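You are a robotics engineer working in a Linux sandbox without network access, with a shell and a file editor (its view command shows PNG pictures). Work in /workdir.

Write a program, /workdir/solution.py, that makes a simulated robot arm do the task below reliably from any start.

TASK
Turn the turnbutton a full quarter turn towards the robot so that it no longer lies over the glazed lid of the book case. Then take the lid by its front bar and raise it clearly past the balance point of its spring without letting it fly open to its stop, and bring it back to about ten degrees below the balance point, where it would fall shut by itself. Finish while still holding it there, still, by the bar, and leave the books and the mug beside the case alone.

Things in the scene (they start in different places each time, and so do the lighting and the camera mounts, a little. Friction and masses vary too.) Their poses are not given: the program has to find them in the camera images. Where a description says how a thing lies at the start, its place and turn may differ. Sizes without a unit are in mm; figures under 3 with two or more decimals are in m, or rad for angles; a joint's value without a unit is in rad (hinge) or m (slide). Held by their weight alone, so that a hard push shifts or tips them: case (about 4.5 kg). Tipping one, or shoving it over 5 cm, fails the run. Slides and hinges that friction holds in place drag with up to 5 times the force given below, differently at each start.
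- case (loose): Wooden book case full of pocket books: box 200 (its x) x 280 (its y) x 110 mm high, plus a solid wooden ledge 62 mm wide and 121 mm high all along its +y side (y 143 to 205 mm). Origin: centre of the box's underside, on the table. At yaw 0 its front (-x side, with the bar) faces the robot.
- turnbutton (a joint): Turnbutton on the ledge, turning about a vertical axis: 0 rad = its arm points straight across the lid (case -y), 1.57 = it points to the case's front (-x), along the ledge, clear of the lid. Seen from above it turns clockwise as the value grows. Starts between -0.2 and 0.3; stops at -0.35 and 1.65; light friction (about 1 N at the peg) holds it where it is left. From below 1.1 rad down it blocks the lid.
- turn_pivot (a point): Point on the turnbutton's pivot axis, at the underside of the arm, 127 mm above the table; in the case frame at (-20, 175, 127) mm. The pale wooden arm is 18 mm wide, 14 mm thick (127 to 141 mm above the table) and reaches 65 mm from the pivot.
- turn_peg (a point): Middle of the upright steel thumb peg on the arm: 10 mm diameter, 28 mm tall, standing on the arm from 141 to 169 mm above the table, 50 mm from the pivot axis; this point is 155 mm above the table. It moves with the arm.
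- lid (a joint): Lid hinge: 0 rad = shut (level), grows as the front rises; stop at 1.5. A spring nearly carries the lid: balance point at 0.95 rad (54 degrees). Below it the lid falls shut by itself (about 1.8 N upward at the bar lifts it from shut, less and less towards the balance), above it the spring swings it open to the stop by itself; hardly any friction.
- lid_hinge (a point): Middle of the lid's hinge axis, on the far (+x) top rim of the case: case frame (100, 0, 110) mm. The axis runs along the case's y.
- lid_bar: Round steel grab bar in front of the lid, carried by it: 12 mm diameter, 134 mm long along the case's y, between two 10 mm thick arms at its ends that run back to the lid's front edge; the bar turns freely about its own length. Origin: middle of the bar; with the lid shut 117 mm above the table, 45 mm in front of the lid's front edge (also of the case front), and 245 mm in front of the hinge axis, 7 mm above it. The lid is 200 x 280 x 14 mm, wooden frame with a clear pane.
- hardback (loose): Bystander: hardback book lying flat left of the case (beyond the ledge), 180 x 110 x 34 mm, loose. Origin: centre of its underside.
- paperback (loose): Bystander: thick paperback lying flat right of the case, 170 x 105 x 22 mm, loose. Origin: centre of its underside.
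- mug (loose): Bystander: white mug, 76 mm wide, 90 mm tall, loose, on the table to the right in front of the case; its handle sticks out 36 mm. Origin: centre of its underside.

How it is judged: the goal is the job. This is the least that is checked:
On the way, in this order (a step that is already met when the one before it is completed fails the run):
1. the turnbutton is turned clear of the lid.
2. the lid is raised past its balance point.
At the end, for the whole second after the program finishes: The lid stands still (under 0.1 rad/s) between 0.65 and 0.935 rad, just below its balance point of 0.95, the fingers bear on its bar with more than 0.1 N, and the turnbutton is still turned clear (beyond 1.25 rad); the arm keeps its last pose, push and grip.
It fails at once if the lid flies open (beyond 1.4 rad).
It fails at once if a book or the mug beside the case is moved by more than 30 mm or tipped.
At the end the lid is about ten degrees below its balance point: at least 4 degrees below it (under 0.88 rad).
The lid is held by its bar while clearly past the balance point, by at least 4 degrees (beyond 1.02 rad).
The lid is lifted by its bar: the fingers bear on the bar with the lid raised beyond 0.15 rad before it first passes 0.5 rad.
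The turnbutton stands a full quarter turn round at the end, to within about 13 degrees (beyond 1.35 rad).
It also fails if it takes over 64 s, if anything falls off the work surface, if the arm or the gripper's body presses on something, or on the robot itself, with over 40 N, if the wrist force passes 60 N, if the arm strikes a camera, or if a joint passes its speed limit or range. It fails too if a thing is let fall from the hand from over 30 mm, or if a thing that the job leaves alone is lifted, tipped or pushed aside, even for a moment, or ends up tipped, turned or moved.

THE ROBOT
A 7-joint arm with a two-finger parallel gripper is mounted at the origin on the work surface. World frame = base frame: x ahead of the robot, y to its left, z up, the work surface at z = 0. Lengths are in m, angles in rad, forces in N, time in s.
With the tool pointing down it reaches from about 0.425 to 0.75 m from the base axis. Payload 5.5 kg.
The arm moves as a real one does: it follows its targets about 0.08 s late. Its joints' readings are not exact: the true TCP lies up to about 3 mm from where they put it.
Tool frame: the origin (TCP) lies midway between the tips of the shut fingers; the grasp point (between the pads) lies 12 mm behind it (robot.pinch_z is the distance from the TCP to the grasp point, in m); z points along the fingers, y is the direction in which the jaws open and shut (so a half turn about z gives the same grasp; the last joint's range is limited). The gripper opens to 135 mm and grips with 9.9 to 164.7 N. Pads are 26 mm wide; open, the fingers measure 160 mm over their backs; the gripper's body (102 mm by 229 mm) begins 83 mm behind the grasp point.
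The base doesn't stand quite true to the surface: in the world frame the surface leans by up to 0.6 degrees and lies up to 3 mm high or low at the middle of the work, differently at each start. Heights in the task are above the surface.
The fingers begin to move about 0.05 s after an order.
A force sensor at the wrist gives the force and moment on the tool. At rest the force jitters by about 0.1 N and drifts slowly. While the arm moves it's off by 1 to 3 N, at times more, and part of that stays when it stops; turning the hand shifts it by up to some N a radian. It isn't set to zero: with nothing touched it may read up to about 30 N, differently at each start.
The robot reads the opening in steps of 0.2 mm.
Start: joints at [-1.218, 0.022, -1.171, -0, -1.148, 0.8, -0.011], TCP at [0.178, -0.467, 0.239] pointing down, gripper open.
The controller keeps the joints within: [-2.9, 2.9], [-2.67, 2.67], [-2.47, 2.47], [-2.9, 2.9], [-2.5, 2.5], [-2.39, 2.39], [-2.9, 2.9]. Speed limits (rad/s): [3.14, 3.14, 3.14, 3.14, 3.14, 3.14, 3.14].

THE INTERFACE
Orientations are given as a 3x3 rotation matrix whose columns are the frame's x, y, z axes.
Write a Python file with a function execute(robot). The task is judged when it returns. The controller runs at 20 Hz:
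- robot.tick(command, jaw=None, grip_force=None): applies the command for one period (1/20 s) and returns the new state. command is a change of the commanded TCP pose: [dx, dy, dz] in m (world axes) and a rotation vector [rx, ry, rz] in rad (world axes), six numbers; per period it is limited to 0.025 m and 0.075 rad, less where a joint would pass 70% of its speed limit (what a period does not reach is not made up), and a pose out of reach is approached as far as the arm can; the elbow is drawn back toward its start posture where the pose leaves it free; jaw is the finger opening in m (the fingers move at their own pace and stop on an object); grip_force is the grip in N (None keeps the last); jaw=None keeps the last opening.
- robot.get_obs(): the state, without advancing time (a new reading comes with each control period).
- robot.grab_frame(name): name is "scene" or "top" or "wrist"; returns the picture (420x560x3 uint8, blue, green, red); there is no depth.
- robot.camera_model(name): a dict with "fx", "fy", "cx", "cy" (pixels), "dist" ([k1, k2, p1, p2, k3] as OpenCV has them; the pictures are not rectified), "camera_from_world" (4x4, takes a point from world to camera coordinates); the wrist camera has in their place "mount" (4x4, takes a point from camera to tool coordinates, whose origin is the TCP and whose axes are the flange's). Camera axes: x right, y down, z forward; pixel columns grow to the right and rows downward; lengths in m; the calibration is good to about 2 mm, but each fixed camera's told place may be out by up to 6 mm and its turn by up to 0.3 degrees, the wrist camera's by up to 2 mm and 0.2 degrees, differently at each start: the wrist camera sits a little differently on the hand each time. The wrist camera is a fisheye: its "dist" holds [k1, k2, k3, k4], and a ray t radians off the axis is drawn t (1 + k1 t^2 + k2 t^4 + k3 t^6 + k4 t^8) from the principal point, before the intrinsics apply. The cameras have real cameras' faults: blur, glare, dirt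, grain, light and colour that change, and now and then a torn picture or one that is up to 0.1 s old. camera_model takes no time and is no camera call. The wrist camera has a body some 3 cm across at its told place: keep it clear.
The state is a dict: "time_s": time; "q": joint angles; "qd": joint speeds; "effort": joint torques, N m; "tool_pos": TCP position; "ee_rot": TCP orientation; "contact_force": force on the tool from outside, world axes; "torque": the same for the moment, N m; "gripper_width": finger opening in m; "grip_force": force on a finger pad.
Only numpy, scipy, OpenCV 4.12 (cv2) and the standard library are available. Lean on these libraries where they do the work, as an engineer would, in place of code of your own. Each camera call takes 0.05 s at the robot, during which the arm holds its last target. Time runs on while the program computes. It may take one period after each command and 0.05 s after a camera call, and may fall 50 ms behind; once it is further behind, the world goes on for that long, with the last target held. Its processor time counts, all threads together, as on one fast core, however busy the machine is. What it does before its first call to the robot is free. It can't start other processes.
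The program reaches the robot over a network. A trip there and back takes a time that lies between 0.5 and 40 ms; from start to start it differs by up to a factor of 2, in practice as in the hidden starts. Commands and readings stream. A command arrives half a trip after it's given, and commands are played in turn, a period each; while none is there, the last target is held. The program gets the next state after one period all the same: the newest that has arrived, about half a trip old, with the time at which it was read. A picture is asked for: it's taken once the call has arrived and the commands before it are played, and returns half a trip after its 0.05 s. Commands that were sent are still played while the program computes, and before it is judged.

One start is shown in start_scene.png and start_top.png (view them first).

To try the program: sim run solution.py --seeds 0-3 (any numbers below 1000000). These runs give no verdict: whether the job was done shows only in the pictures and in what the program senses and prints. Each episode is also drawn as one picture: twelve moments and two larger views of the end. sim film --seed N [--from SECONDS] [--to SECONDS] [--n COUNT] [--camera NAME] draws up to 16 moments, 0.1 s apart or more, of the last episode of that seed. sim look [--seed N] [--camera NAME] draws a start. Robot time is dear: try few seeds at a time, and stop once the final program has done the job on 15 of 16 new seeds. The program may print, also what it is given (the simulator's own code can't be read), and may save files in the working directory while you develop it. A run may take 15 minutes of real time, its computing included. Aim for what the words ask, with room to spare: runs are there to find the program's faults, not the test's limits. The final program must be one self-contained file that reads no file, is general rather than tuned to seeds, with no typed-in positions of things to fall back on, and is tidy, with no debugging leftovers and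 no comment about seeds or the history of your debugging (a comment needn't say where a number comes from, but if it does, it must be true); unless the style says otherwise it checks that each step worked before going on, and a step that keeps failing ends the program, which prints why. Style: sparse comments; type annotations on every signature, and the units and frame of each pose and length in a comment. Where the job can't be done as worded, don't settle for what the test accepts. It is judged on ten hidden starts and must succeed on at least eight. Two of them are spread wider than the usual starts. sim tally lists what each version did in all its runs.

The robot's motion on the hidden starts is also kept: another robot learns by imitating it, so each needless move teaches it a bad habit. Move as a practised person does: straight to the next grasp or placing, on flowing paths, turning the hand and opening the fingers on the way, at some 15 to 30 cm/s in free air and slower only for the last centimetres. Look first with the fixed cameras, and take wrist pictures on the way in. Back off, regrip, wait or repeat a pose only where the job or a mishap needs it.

View /workdir/start_scene.png

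View /workdir/start_top.png

```bash
cd /workdir; ls -la; sim --help; sim run --help; sim look --help; sim film --help; nproc; python3 -V
```

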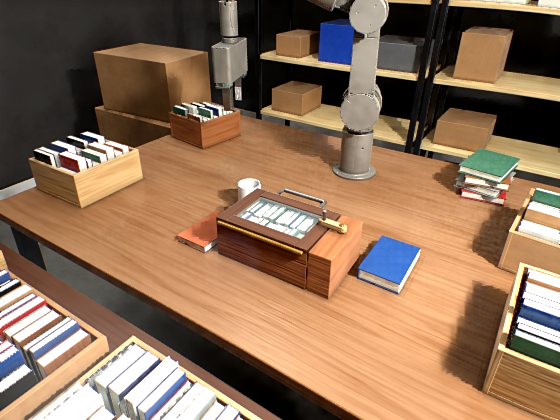

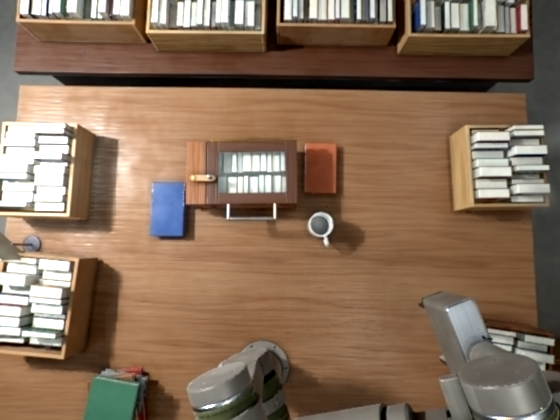

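```text
total 624
drwxr-xr-x  3 agent agent   4096 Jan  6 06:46 .
drwxr-xr-x 23 root  root    4096 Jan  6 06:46 ..
drwxr-xr-x  2 agent agent   4096 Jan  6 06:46 pics
-rw-r--r--  1 agent agent 342657 Jan  1  1970 start_scene.png
-rw-r--r--  1 agent agent 280382 Jan  1  1970 start_top.png
usage: sim [-h] {run,look,film,tally} ...

positional arguments:
  {run,look,film,tally}

options:
  -h, --help            show this help message and exit
usage: sim run [-h] [--seeds SEEDS] [--film] program

positional arguments:
  program

options:
  -h, --help     show this help message and exit
  --seeds SEEDS
  --film
usage: sim look [-h] [--seed SEED] [--camera CAMERA]

options:
  -h, --help       show this help message and exit
  --seed SEED
  --camera CAMERA
usage: sim film [-h] [--seed SEED] [--from START] [--to STOP] [--n N]
                [--camera CAMERA]

options:
  -h, --help       show this help message and exit
  --seed SEED
  --from START
  --to STOP
  --n N
  --camera CAMERA
4
Python 3.13.15
```

```bash
cd /workdir; mkdir -p d; cat > probe.py <<'E'
import numpy as np, cv2, pickle, os, time
def execute(robot):
    np.set_printoptions(precision=4, suppress=True)
    print([a for a in dir(robot) if not a.startswith('_')], robot.pinch_z)
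    o=robot.get_obs(); print(o)
    D={'obs':o}
    for n in ('scene','top','wrist'):
        D[n+'_m']=robot.camera_model(n); print(n,D[n+'_m'])
        D[n]=[robot.grab_frame(n) for _ in range(3)]
    print(os.getcwd())
    pickle.dump(D,open('d/probe_%d.pkl'%time.time_ns(),'wb'))
E
sim run probe.py --seeds 0; ls d pics; for s in 1 2 3; do sim look --seed $s --camera top; done; sim look --seed 0 --camera wrist
```

```text
seed 0: ran (1.87 s)
  peaks (forces smoothed over 0.04 s; joint_speed as a share of its limit): {'wrist_N': 0.04, 'joint_speed': 0.0}
  printed:
    ['IKError', 'camera_model', 'get_obs', 'grab_frame', 'pinch_z', 'tick'] 0.0115
    {'time_s': 0.0, 'q': array([-1.2184,  0.023 , -1.1715,  0.0001, -1.1481,  0.8001, -0.0114]), 'qd': array([-0.001 , -0.0003, -0.0007,  0.0001,  0.0008,  0.0015, -0.0001]), 'effort': array([ -0.111 , -52.3565,  47.1392,  -1.7176,   5.7481,  -0.0232,
             0.0154]), 'tool_pos': array([ 0.1778, -0.467 ,  0.238 ]), 'ee_rot': array([[-0.3558,  0.9346, -0.0003],
           [ 0.9346,  0.3558,  0.0012],
           [ 0.0012,  0.0001, -1.    ]]), 'contact_force': array([ 3.0353,  5.7833, -9.6838]), 'torque': array([ 0.2024, -0.198 , -0.056 ]), 'grip_force': 0.0, 'gripper_width': 0.135103}
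    scene {'fx': 414.66249999999997, 'fy': 414.66249999999997, 'cx': 275.825, 'cy': 189.20000000000002, 'dist': array([ 0.16, -0.22,  0.  ,  0.  ,  0.  ]), 'camera_from_world': array([[-0.545 ,  0.8383,  0.0132,  0.2984],
           [ 0.4253,  0.2901, -0.8573, -0.1028],
           [-0.7225, -0.4616, -0.5147,  1.6799],
           [ 0.    ,  0.    ,  0.    ,  1.    ]])}
    top {'fx': 373.12333333333333, 'fy': 373.12333333333333, 'cx': 279.5, 'cy': 209.5, 'dist': array([-0.05,  0.06,  0.  ,  0.  ,  0.  ]), 'camera_from_world': array([[-0.0073, -1.    , -0.0036, -0.0527],
           [-0.994 ,  0.0077, -0.1093,  0.5132],
           [ 0.1093,  0.0027, -0.994 ,  1.2014],
           [ 0.    ,  0.    ,  0.    ,  1.    ]])}
    wrist {'fx': 216.56949999999998, 'fy': 216.62199999999999, 'cx': 279.199, 'cy': 207.568, 'dist': array([-0.0224,  0.0009, -0.0002, -0.0004]), 'mount': array([[ 0.0006, -0.9593, -0.2823,  0.0884],
           [ 1.    ,  0.0004,  0.001 ,  0.0061],
           [-0.0009, -0.2823,  0.9593, -0.1933],
           [ 0.    ,  0.    ,  0.    ,  1.    ]])}
    /workdir
1 run
d:
probe_1799218024723618677.pkl

pics:
picture: /workdir/pics/look_1.png
picture: /workdir/pics/look_2.png
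picture: /workdir/pics/look_3.png
picture: /workdir/pics/look_4.png
```

```bash
cd /workdir; for s in 4 5 6 7 8 9; do sim look --seed $s --camera top; done; for s in 1 2 3 4; do sim look --seed $s --camera scene; done; python3 -c "
import cv2,numpy as np
L=[cv2.imread('pics/look_%d.png'%i) for i in (1,2,3,5,6,7,8,9,10)]
print(L[0].shape)
cv2.imwrite('m.png',np.vstack([np.hstack(L[i:i+3]) for i in (0,3,6)]))
L=[cv2.imread('pics/look_%d.png'%i) for i in (11,12,13,14,4,4)]
cv2.imwrite('m2.png',np.vstack([np.hstack(L[i:i+3]) for i in (0,3)]))
"
```

View /workdir/m.png

View /workdir/m2.png

```text
picture: /workdir/pics/look_5.png
picture: /workdir/pics/look_6.png
picture: /workdir/pics/look_7.png
picture: /workdir/pics/look_8.png
picture: /workdir/pics/look_9.png
picture: /workdir/pics/look_10.png
picture: /workdir/pics/look_11.png
picture: /workdir/pics/look_12.png
picture: /workdir/pics/look_13.png
picture: /workdir/pics/look_14.png
(420, 560, 3)
```

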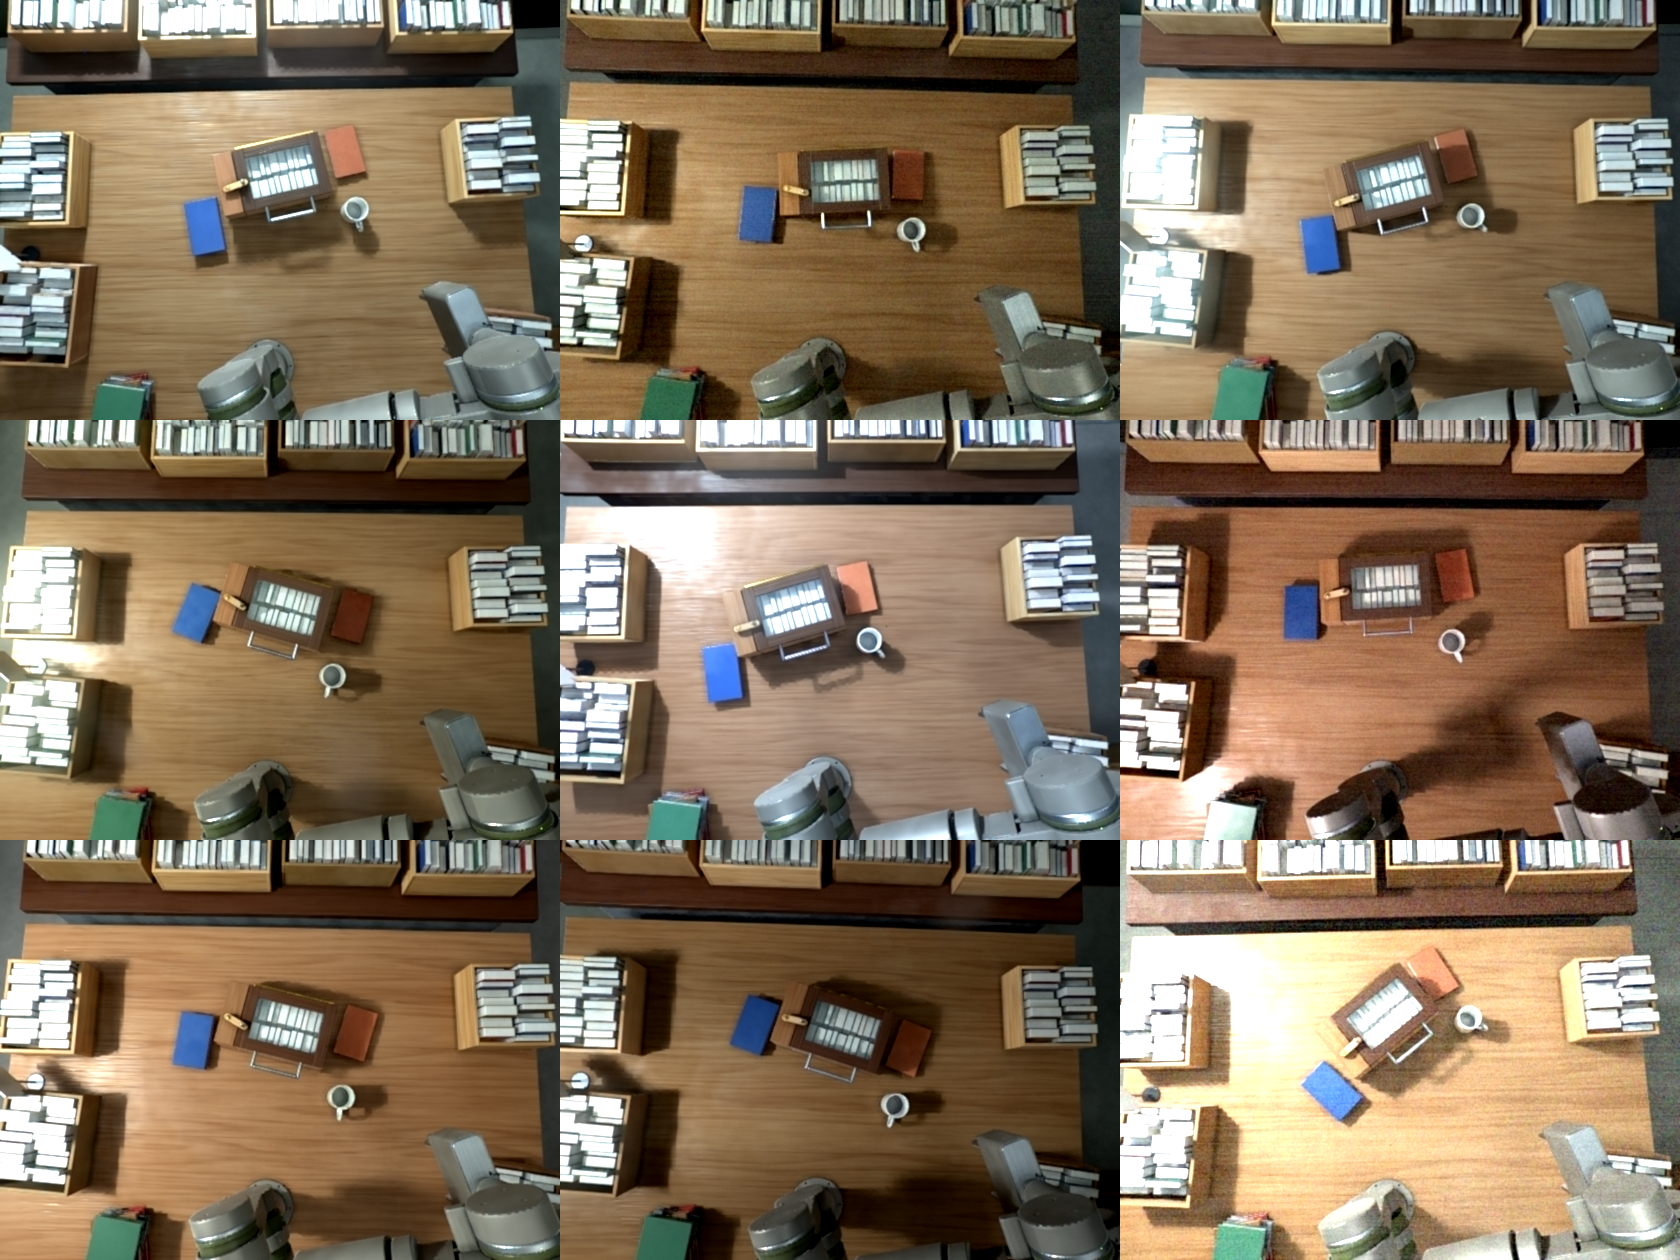

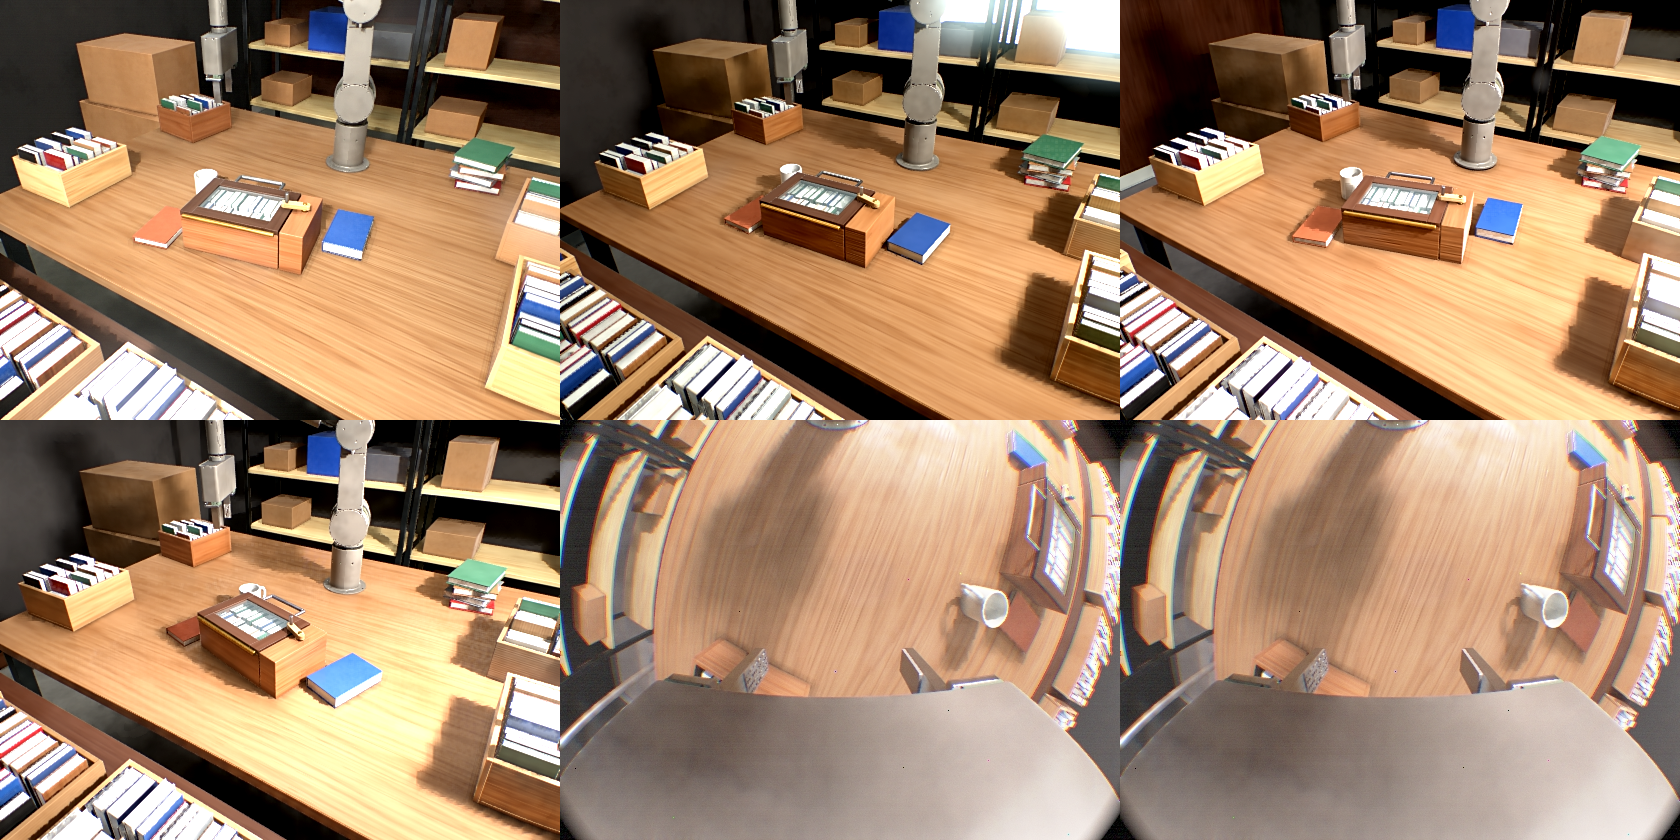

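```bash
cd /workdir; cat > t1.py <<'E'
import pickle,glob,cv2,numpy as np
D=pickle.load(open(sorted(glob.glob('d/probe*'))[0],'rb'))
def proj(m,P):
    T=m['camera_from_world'];K=np.array([[m['fx'],0,m['cx']],[0,m['fy'],m['cy']],[0,0,1]])
    return cv2.projectPoints(P,cv2.Rodrigues(T[:3,:3])[0],T[:3,3],K,m['dist'])[0][:,0]
xs=np.arange(0.8,0.38,-0.0005);ys=np.arange(0.32,-0.15,-0.0005)
X,Y=np.meshgrid(xs,ys,indexing='ij')
out=[]
for n in('top','scene'):
    uv=proj(D[n+'_m'],np.stack([X,Y,0*X+0.124],-1).reshape(-1,3)).reshape(*X.shape,2).astype('f4')
    im=np.mean(D[n],0).astype('u1')
    out.append(cv2.remap(im,uv,None,cv2.INTER_CUBIC))
cv2.imwrite('m.png',np.hstack(out))
E
python3 t1.py
```

View /workdir/m.png

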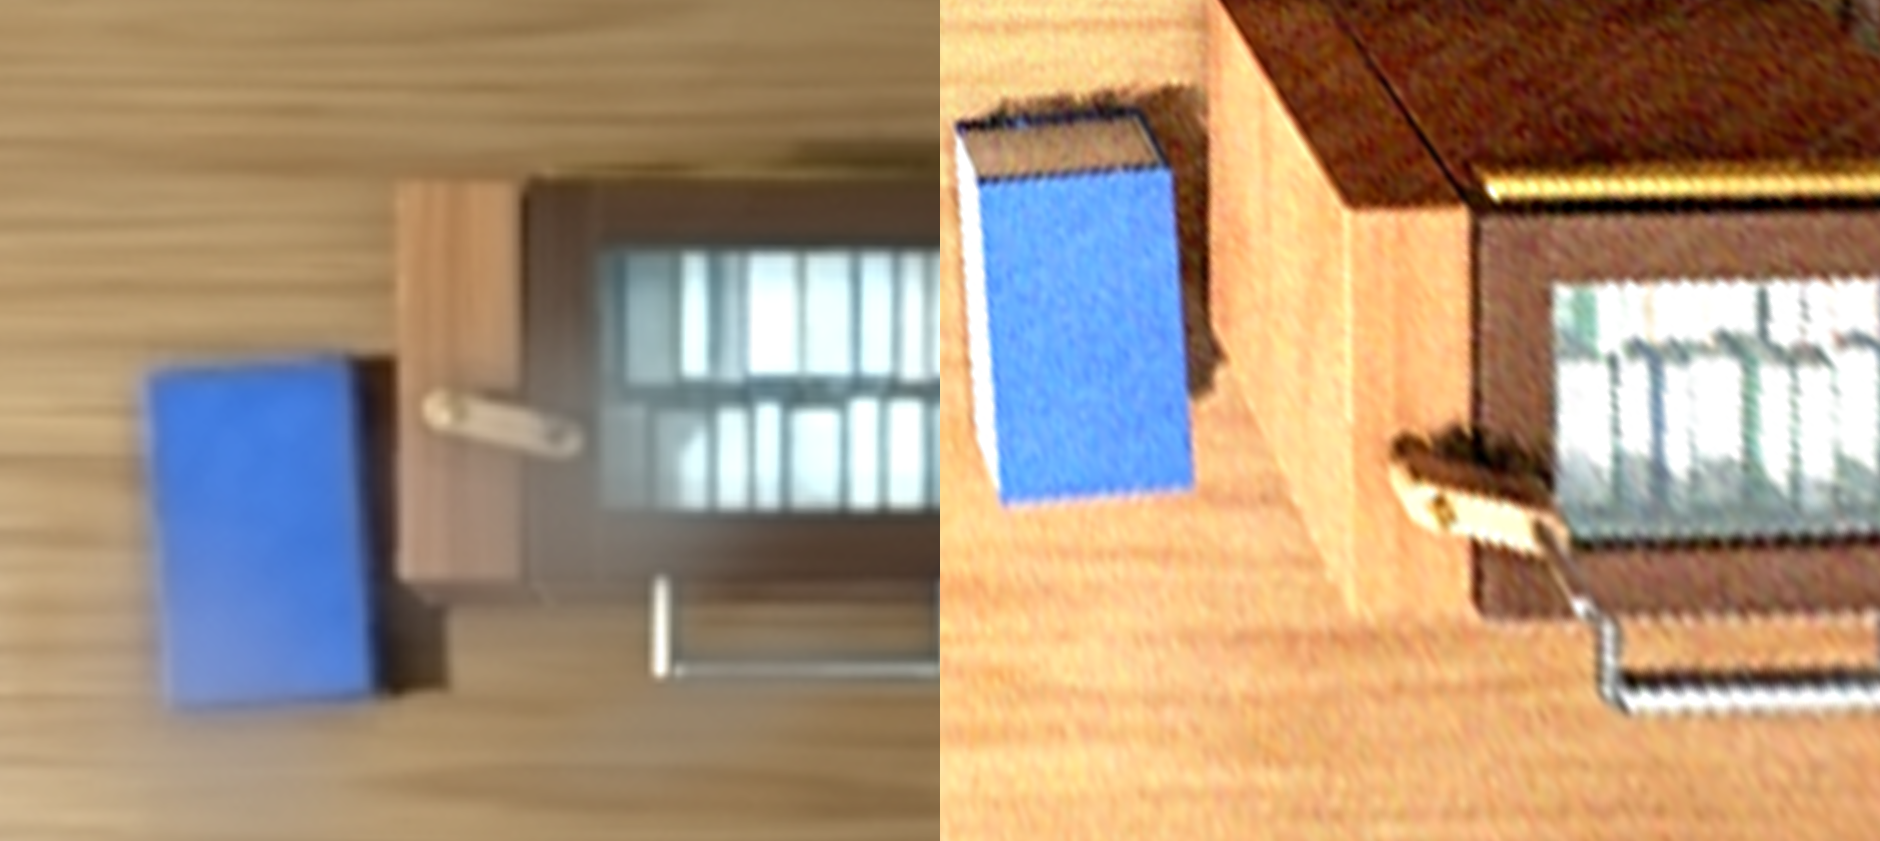

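```bash
cd /workdir; cat > probe2.py <<'E'
import numpy as np, cv2, pickle, time
from scipy.spatial.transform import Rotation as Rot
def proj(m,P):
    T=m['camera_from_world'];c=P@T[:3,:3].T+T[:3,3];n=c[...,:2]/c[...,2:];r=(n*n).sum(-1,keepdims=True)
    return n*(1+m['dist'][0]*r+m['dist'][1]*r*r)*[m['fx'],m['fy']]+[m['cx'],m['cy']]
def coarse(im,m):
    s=0.005
    X,Y=np.meshgrid(np.arange(0.25,1.0,s),np.arange(-0.5,0.5,s),indexing='ij')
    w=cv2.remap(cv2.GaussianBlur(im,(0,0),0.8),proj(m,np.dstack([X,Y,0*X+0.124])).astype('f4'),None,cv2.INTER_LINEAR).min(2).astype('f4')
    g=np.arange(-35,36)*s;U,V=np.meshgrid(g,g,indexing='ij');best=(-1,)
    for a in np.radians(np.arange(-60,61,3)):
        u=U*np.cos(a)+V*np.sin(a);v=-U*np.sin(a)+V*np.cos(a)
        mask=((abs(u)<.098)&(abs(v)<.138)).astype('f4');t=((abs(u)<.065)&(abs(v)<.105)).astype('f4')
        r=np.nan_to_num(cv2.matchTemplate(w,t,cv2.TM_CCOEFF_NORMED,mask=mask));i,j=np.unravel_index(r.argmax(),r.shape)
        best=max(best,(r[i,j],X[i+35,j+35],Y[i+35,j+35],a))
    return best
def down(a): return np.array([[np.cos(a),np.sin(a),0],[np.sin(a),-np.cos(a),0],[0,0,-1]])
def execute(robot):
    np.set_printoptions(precision=4, suppress=True)
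    o=robot.get_obs();D={'obs':o,'log':[],'w':[]}
    for n in ('scene','top','wrist'):
        D[n+'_m']=robot.camera_model(n)
        D[n]=[robot.grab_frame(n) for _ in range(3)]
    sc,x,y,yaw=coarse(D['top'][0],D['top_m']);print(sc,x,y,yaw);D['coarse']=(x,y,yaw)
    Rz=Rot.from_euler('z',yaw).as_matrix();W=lambda p:Rz@p+[x,y,0]
    S={'p':o['tool_pos'].copy(),'R':o['ee_rot'].copy(),'a':np.arctan2(o['ee_rot'][1,0],o['ee_rot'][0,0])}
    def step(p,a,jaw):
        R=down(a);o=robot.tick(np.r_[p-S['p'],Rot.from_matrix(R@S['R'].T).as_rotvec()],jaw=jaw);S.update(p=p,R=R,a=a);D['log'].append((p,a,o));return o
    def go(p,a,T,jaw):
        p0,a0=S['p'],S['a']
        for t in np.linspace(0,1,int(T*20)+1)[1:]:
            s=t*t*(3-2*t);step(p0+s*(p-p0),a0+s*(a-a0),jaw)
        for _ in range(6):o=step(p,a,jaw)
        print(o['time_s'],o['tool_pos']-p,Rot.from_matrix(o['ee_rot']@S['R'].T).as_rotvec(),o['q'],o['contact_force'])
        D['w'].append((robot.grab_frame('wrist'),o))
    go(W([-.02,.125,.25]),yaw+1.5*np.pi,4,.05)
    go(W([-.02,.125,.20]),yaw+1.5*np.pi,.7,.05)
    go(W([-.07,.175,.20]),yaw+np.pi,1.8,.012)
    go(W([-.145,0,.19]),yaw+.5*np.pi,1.8,.04)
    go(W([-.01,0,.34]),yaw+.5*np.pi,1.8,.012)
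    pickle.dump(D,open('d/p2_%d.pkl'%time.time_ns(),'wb'))
E
sim run probe2.py --seeds 0,9 || sim run probe2.py --seeds 9; ls d pics
```

```text
seed 0: ran (13.94 s, 0.13 s of it while the program computed)
  peaks (forces smoothed over 0.04 s; joint_speed as a share of its limit): {'wrist_N': 1.78, 'joint_speed': 0.44}
  printed:
    0.83998686 0.6100000000000003 -0.08499999999999963 0.0
    5.0 [ 0.0001 -0.0009  0.0005] [ 0.0001 -0.0002 -0.0004] [ 0.0565  0.2836 -0.8899  0.0001 -1.0103  0.9576 -1.5139] [ 2.0441  3.6271 -9.7852]
    6.0667 [ 0.0003 -0.      0.0006] [ 0.0017 -0.0005  0.0002] [ 0.0565  0.2643 -1.0105  0.0017 -1.0117  0.8544 -1.514 ] [ 2.2157  3.8494 -9.626 ]
    8.2333 [-0.      0.0007  0.0006] [ 0.0018 -0.0012  0.0013] [ 0.1544  0.1391 -1.1384  0.0017 -1.0768  0.7859  0.1536] [ 1.9348  5.3014 -9.6005]
    10.4 [0.0002 0.0006 0.0005] [-0.0007  0.0001  0.0016] [-0.1907 -0.0666 -1.3511 -0.0007 -1.1747  0.6823  1.3783] [ 3.3629  5.8247 -9.6694]
    12.5667 [ 0.0002 -0.0006  0.001 ] [-0.001  -0.0012 -0.0006] [-0.1503  0.4002 -0.5874 -0.001  -0.9215  1.231   1.4205] [ 3.3958  6.1115 -9.8368]
seed 9: ran (13.9 s, 0.13 s of it while the program computed)
  peaks (forces smoothed over 0.04 s; joint_speed as a share of its limit): {'wrist_N': 1.72, 'joint_speed': 0.42}
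  printed:
    0.922092 0.6250000000000003 -0.00499999999999956 0.6806784082777885
    4.9833 [ 0.0001 -0.001   0.0005] [ 0.      0.0002 -0.0006] [ 0.1363  0.1289 -1.0458  0.0001 -1.0961  0.871  -2.1146] [-4.0071 -2.2096 -4.3464]
    6.0417 [ 0.     -0.0001  0.0005] [ 0.0015  0.0008 -0.0001] [ 0.1363  0.1118 -1.165   0.0017 -1.0922  0.7732 -2.1146] [-3.9605 -1.9855 -4.3987]
    8.2083 [0.0008 0.0005 0.0007] [ 0.0021 -0.0026  0.0012] [ 0.1733 -0.0774 -1.3393  0.0017 -1.1819  0.6948 -0.5081] [-3.4992 -1.6836 -4.4116]
    10.375 [0.0002 0.0016 0.0004] [ 0.0011 -0.0024  0.0018] [-0.1951  0.0635 -1.2325  0.0016 -1.1117  0.7318  0.6936] [-2.9904 -1.9889 -4.4987]
    12.5333 [ 0.0007 -0.001   0.0011] [-0.0018 -0.0021 -0.001 ] [-0.0275  0.4371 -0.5487 -0.0021 -0.8923  1.2614  0.8624] [-3.1171 -2.1682 -4.5127]
seed 0 drawn, picture: /workdir/pics/film_3_0.png
seed 9 drawn, picture: /workdir/pics/film_3_9.png
2 run
d:
p2_1799218151332496260.pkl
p2_1799218153288668853.pkl
probe_1799218024723618677.pkl

pics:
film_3_0.png
film_3_9.png
look_1.png
look_10.png
look_11.png
look_12.png
look_13.png
look_14.png
look_2.png
look_3.png
look_4.png
look_5.png
look_6.png
look_7.png
look_8.png
look_9.png
```

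```bash
cd /workdir; python3 -c "
import cv2,numpy as np,pickle,glob
R=[]
for f in sorted(glob.glob('d/p2*')):
    D=pickle.load(open(f,'rb'));R.append(np.vstack([cv2.resize(w[0][:300],None,fx=1.6,fy=1.6,interpolation=cv2.INTER_CUBIC) for w in D['w'][:4]]))
cv2.imwrite('m.png',np.hstack(R))
"
```

View /workdir/m.png

View /workdir/pics/film_3_0.png

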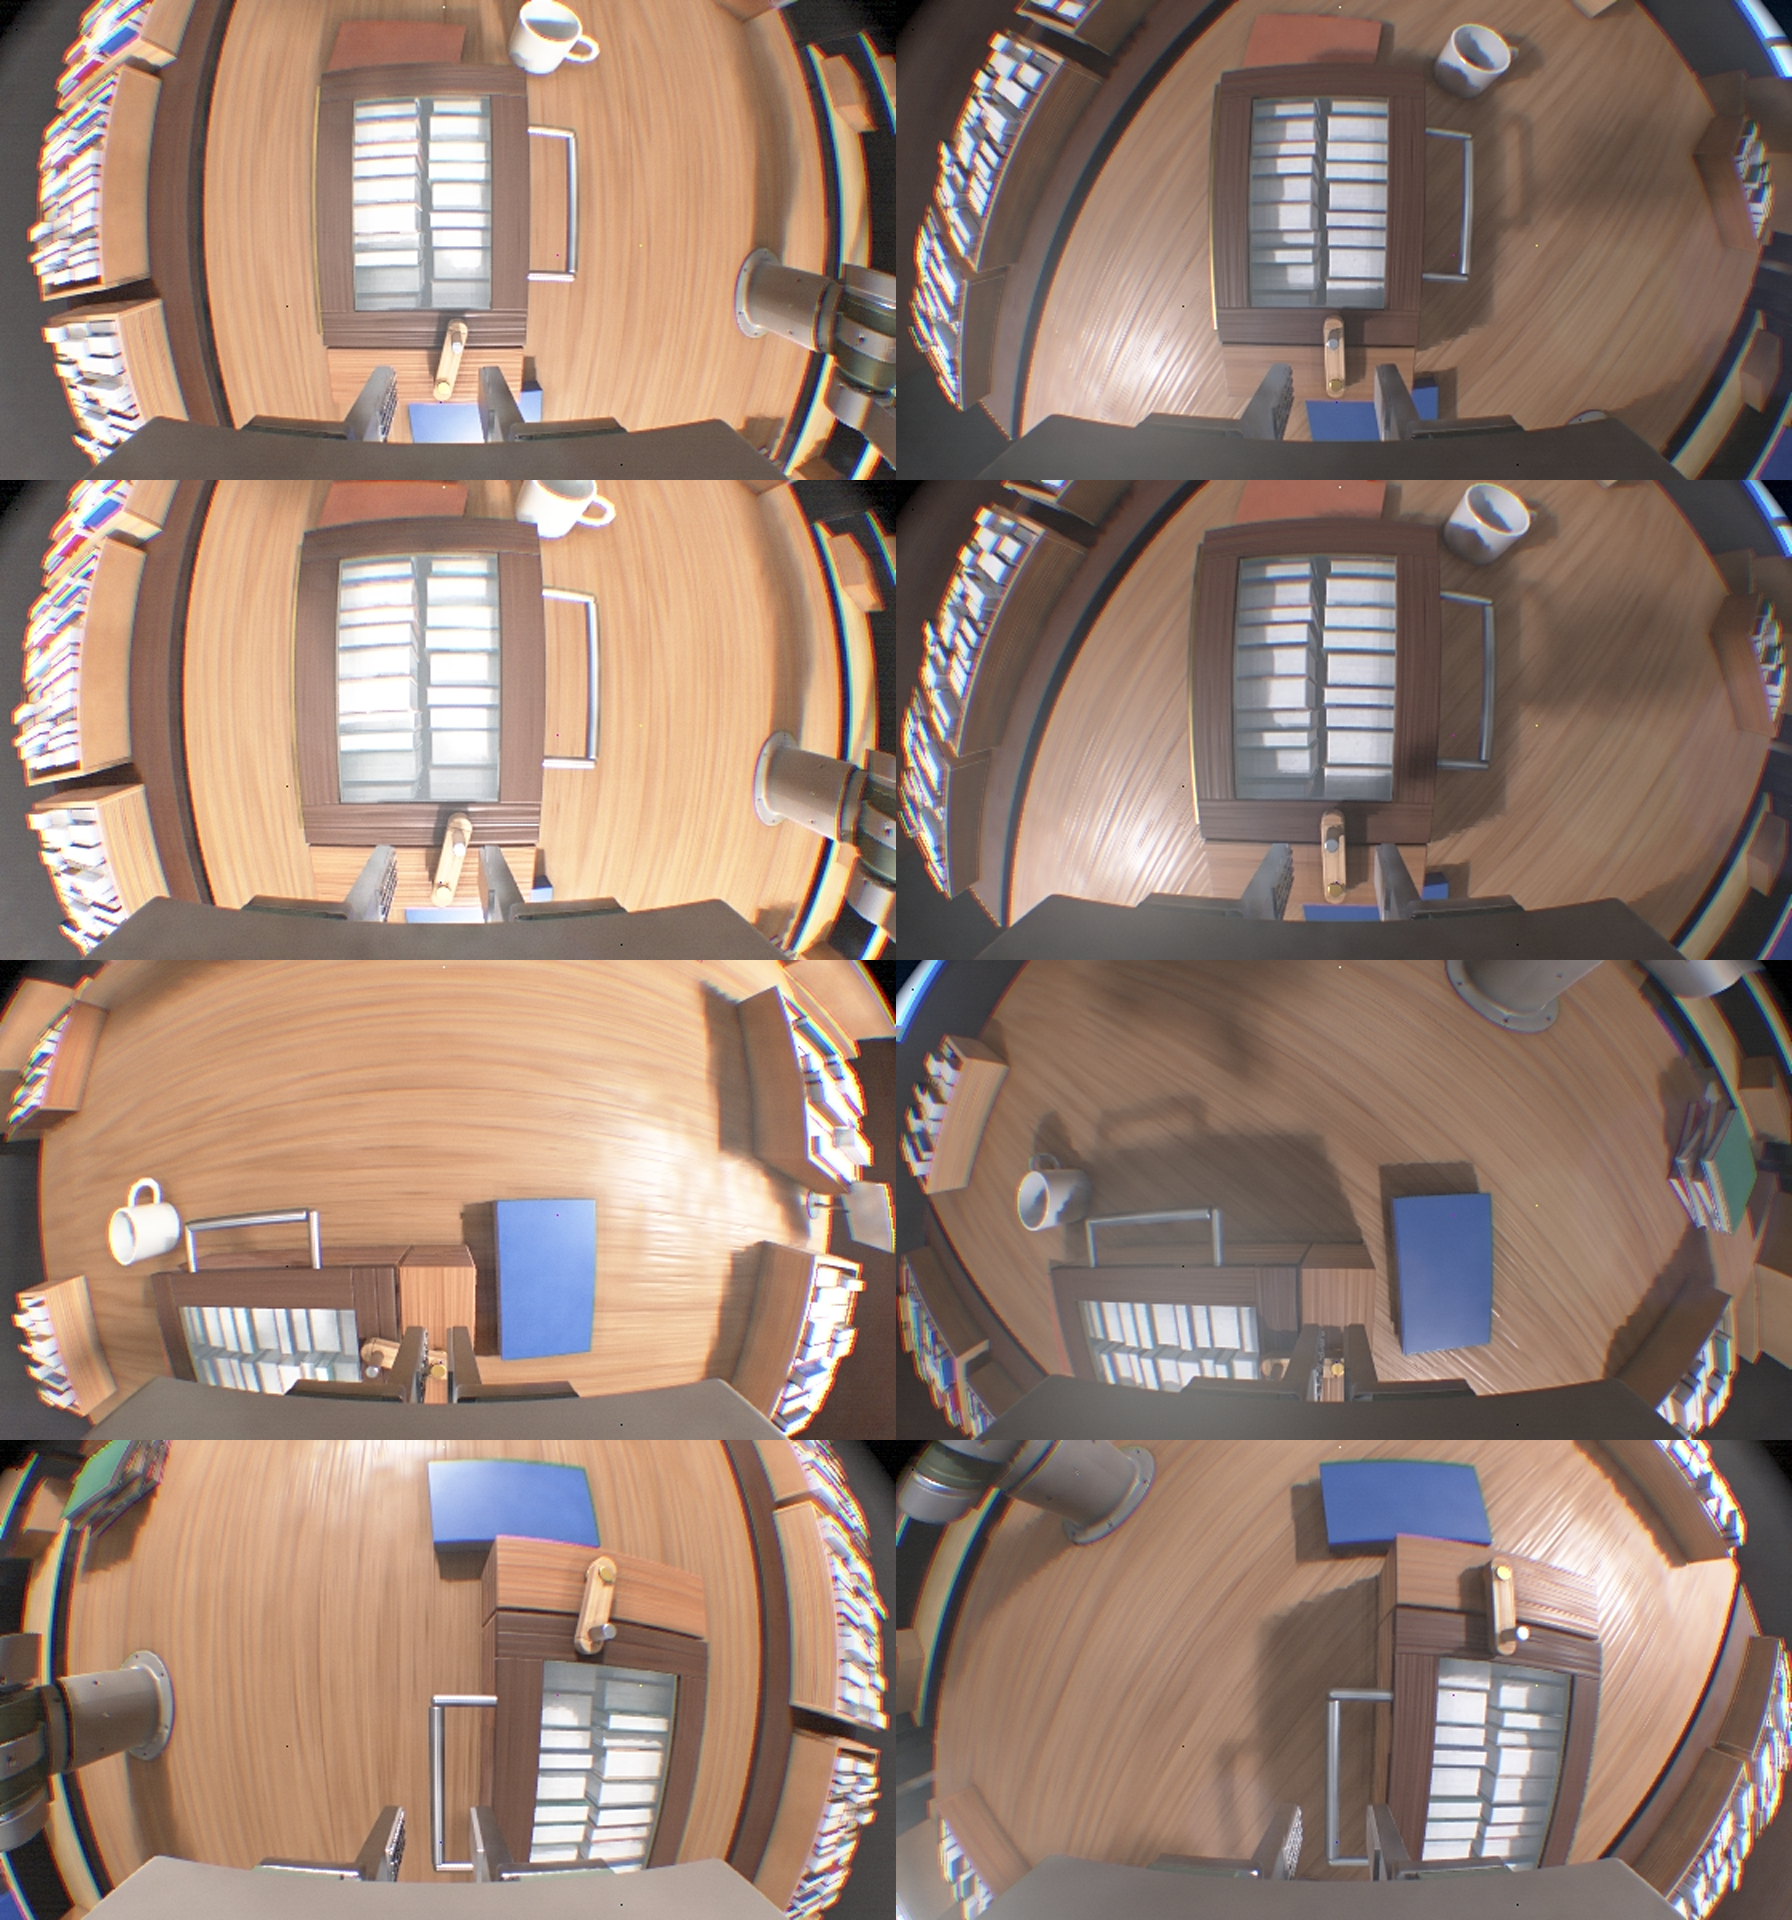

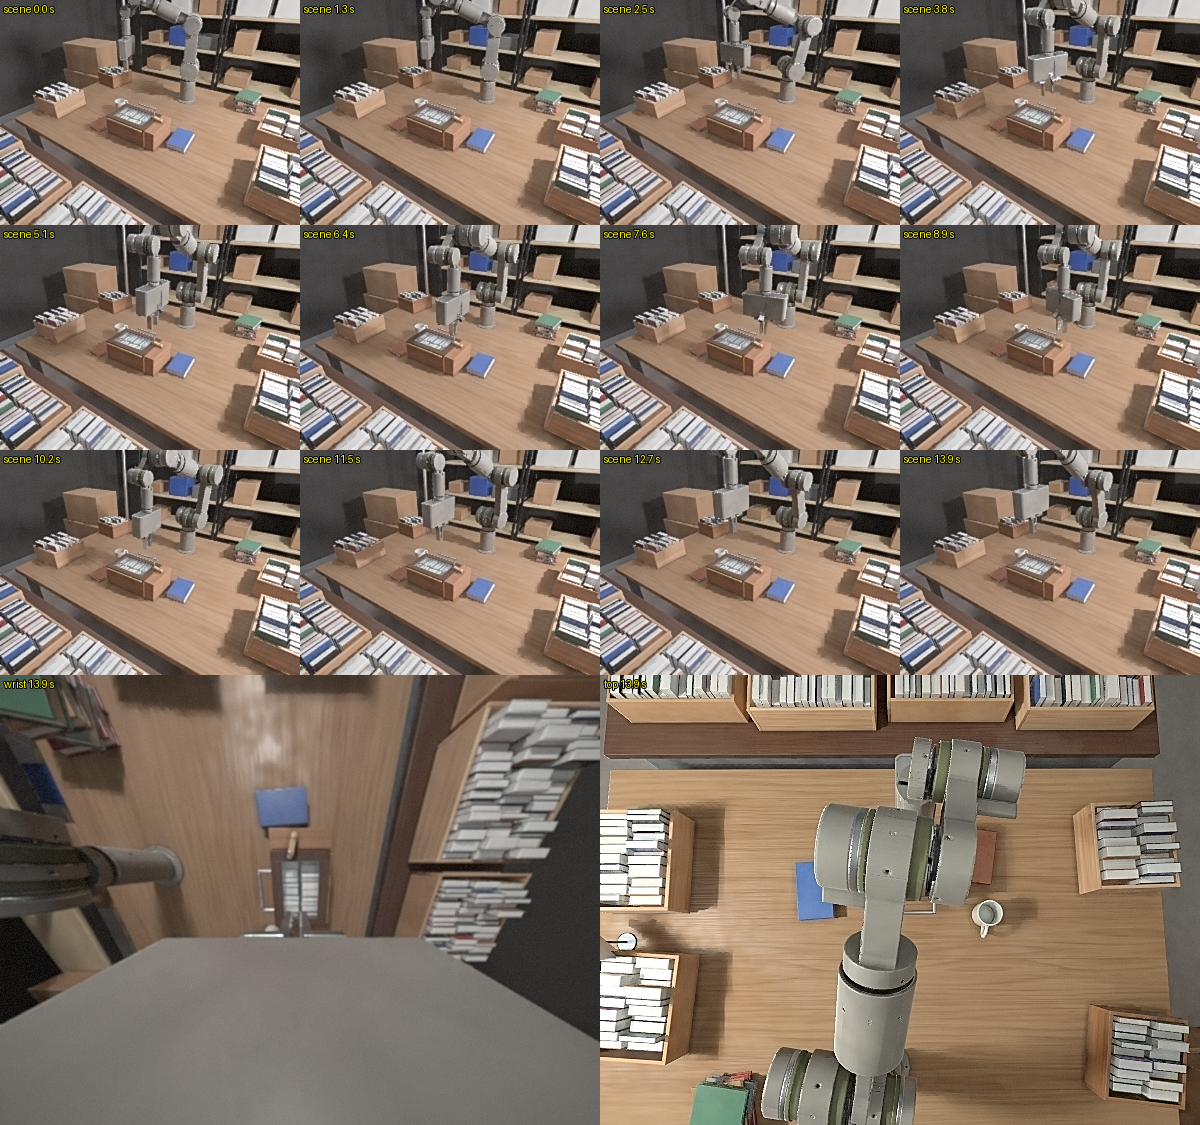

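```bash
cd /workdir; cat > t2.py <<'E'
import pickle,glob,cv2,numpy as np
np.set_printoptions(precision=4,suppress=True,linewidth=150)
Ds=[pickle.load(open(f,'rb')) for f in sorted(glob.glob('d/p2*'))]
q=np.array([l[2]['q'] for D in Ds for l in D['log']]);p=np.array([l[2]['tool_pos'] for D in Ds for l in D['log']])
r=p[:,0]*np.cos(q[:,0])+p[:,1]*np.sin(q[:,0]);lat=-p[:,0]*np.sin(q[:,0])+p[:,1]*np.cos(q[:,0]);print(lat.mean(),lat.std())
a=np.cumsum(np.c_[q[:,1],-q[:,2],-q[:,4],q[:,5]],1)
A=np.r_[np.c_[np.sin(a),0*r],np.c_[np.cos(a),0*r+1]];b=np.r_[r,p[:,2]]
x=np.linalg.lstsq(A,b)[0];print(x,np.std(A@x-b))
print('heights',[(x[4]+(np.cos(a[:,:k])@x[:k])).max() for k in(1,2,3)])
D=Ds[0]
for l in D['log'][30:40]+D['log'][76:88]:print(l[2]['time_s'],l[0]-l[2]['tool_pos'],l[2]['contact_force'],l[2]['gripper_width'])
print([round(l[2]['gripper_width'],4) for l in D['log'][:30]])
def wproj(m,o,P):
    T=np.eye(4);T[:3,:3]=o['ee_rot'];T[:3,3]=o['tool_pos'];T=np.linalg.inv(T@m['mount'])
    K=np.array([[m['fx'],0,m['cx']],[0,m['fy'],m['cy']],[0,0,1]])
    return cv2.fisheye.projectPoints(P.reshape(-1,1,3),cv2.Rodrigues(T[:3,:3])[0],T[:3,3].copy(),K,m['dist'])[0].reshape(*P.shape[:-1],2)
rows=[]
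for D in Ds:
    x,y,yaw=D['coarse'];U,V=np.meshgrid(np.arange(.14,-.18,-.0005),np.arange(.23,-.17,-.0005),indexing='ij')
    P=np.dstack([x+U*np.cos(yaw)-V*np.sin(yaw),y+U*np.sin(yaw)+V*np.cos(yaw),0*U+.124]);row=[]
    for k in(1,3):
        im=cv2.remap(D['w'][k][0],wproj(D['wrist_m'],D['w'][k][1],P).astype('f4'),None,cv2.INTER_CUBIC)
        f=lambda u,v:(int((.23-v)*2000),int((.14-u)*2000))
        for a,b in((.1,.14),(.065,.105)):cv2.rectangle(im,f(a,b),f(-a,-b),(0,255,0))
        row.append(im)
    rows.append(np.hstack(row))
cv2.imwrite('m.png',np.vstack(rows))
E
python3 t2.py
```

View /workdir/m.png

```text
0.005984441140505082 0.0005151114446126441
[0.3138 0.4247 0.1367 0.4145 0.278 ] 1.0532068974016575e-05
heights [np.float64(0.5918334283099014), np.float64(0.8011969123751153), np.float64(0.7555370360441729)]
2.25 [ 0.0126  0.0161 -0.0006] [ 2.4089  5.391  -8.8527] 0.049933
2.3 [ 0.0128  0.0163 -0.0005] [ 1.841   6.4472 -9.0479] 0.049933
2.35 [ 0.013   0.0165 -0.0005] [  1.9611   5.5632 -10.3784] 0.049933
2.4 [ 0.0131  0.0167 -0.0006] [  1.8195   5.2267 -10.5259] 0.049933
2.45 [ 0.0132  0.0169 -0.0006] [ 1.6605  6.1146 -9.9093] 0.049933
2.5 [ 0.0133  0.017  -0.0004] [  1.3897   5.1471 -10.4967] 0.049933
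2.55 [ 0.0137  0.0169 -0.0001] [ 1.6445  5.2608 -9.9539] 0.049933
2.6 [0.0143 0.0166 0.0001] [  1.5098   4.2272 -10.1151] 0.049933
2.65 [0.0152 0.0161 0.0003] [ 2.2586  4.9659 -9.9585] 0.049933
2.7 [0.0159 0.0158 0.0004] [  0.9588   6.3011 -10.6592] 0.049933
4.55 [ 0.0031  0.0039 -0.0009] [  2.8489   4.5084 -10.1259] 0.049933
4.6 [ 0.0023  0.0032 -0.0007] [ 2.6324  4.1821 -9.8372] 0.049933
4.65 [ 0.0016  0.0024 -0.0006] [ 2.5541  3.9024 -9.9908] 0.049933
4.7 [ 0.0008  0.0017 -0.0005] [ 2.2278  3.6987 -9.649 ] 0.049933
4.75 [ 0.0002  0.0011 -0.0005] [ 2.2201  3.6262 -9.5705] 0.049933
4.8 [ 0.      0.0009 -0.0005] [ 2.1643  3.719  -9.8961] 0.049933
4.85 [-0.      0.0009 -0.0005] [ 2.1148  3.4764 -9.8945] 0.049933
4.9 [-0.      0.0009 -0.0005] [ 2.1059  3.6123 -9.806 ] 0.049933
4.95 [-0.      0.0009 -0.0005] [ 2.1038  3.6794 -9.8499] 0.049933
5.0 [-0.0001  0.0009 -0.0005] [ 2.0441  3.6271 -9.7852] 0.049933
5.1167 [-0.0001  0.0009 -0.0013] [ 1.9487  3.6173 -9.8431] 0.049933
5.1667 [-0.0001  0.0009 -0.0033] [ 2.0149  3.4597 -9.8524] 0.049933
[0.1351, 0.1329, 0.1256, 0.1164, 0.1067, 0.0967, 0.0867, 0.0767, 0.0665, 0.0569, 0.0524, 0.0508, 0.0503, 0.0501, 0.0501, 0.0499, 0.0499, 0.0499, 0.0499, 0.0499, 0.0499, 0.0499, 0.0499, 0.0499, 0.0499, 0.0499, 0.0499, 0.0499, 0.0499, 0.0499]
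```

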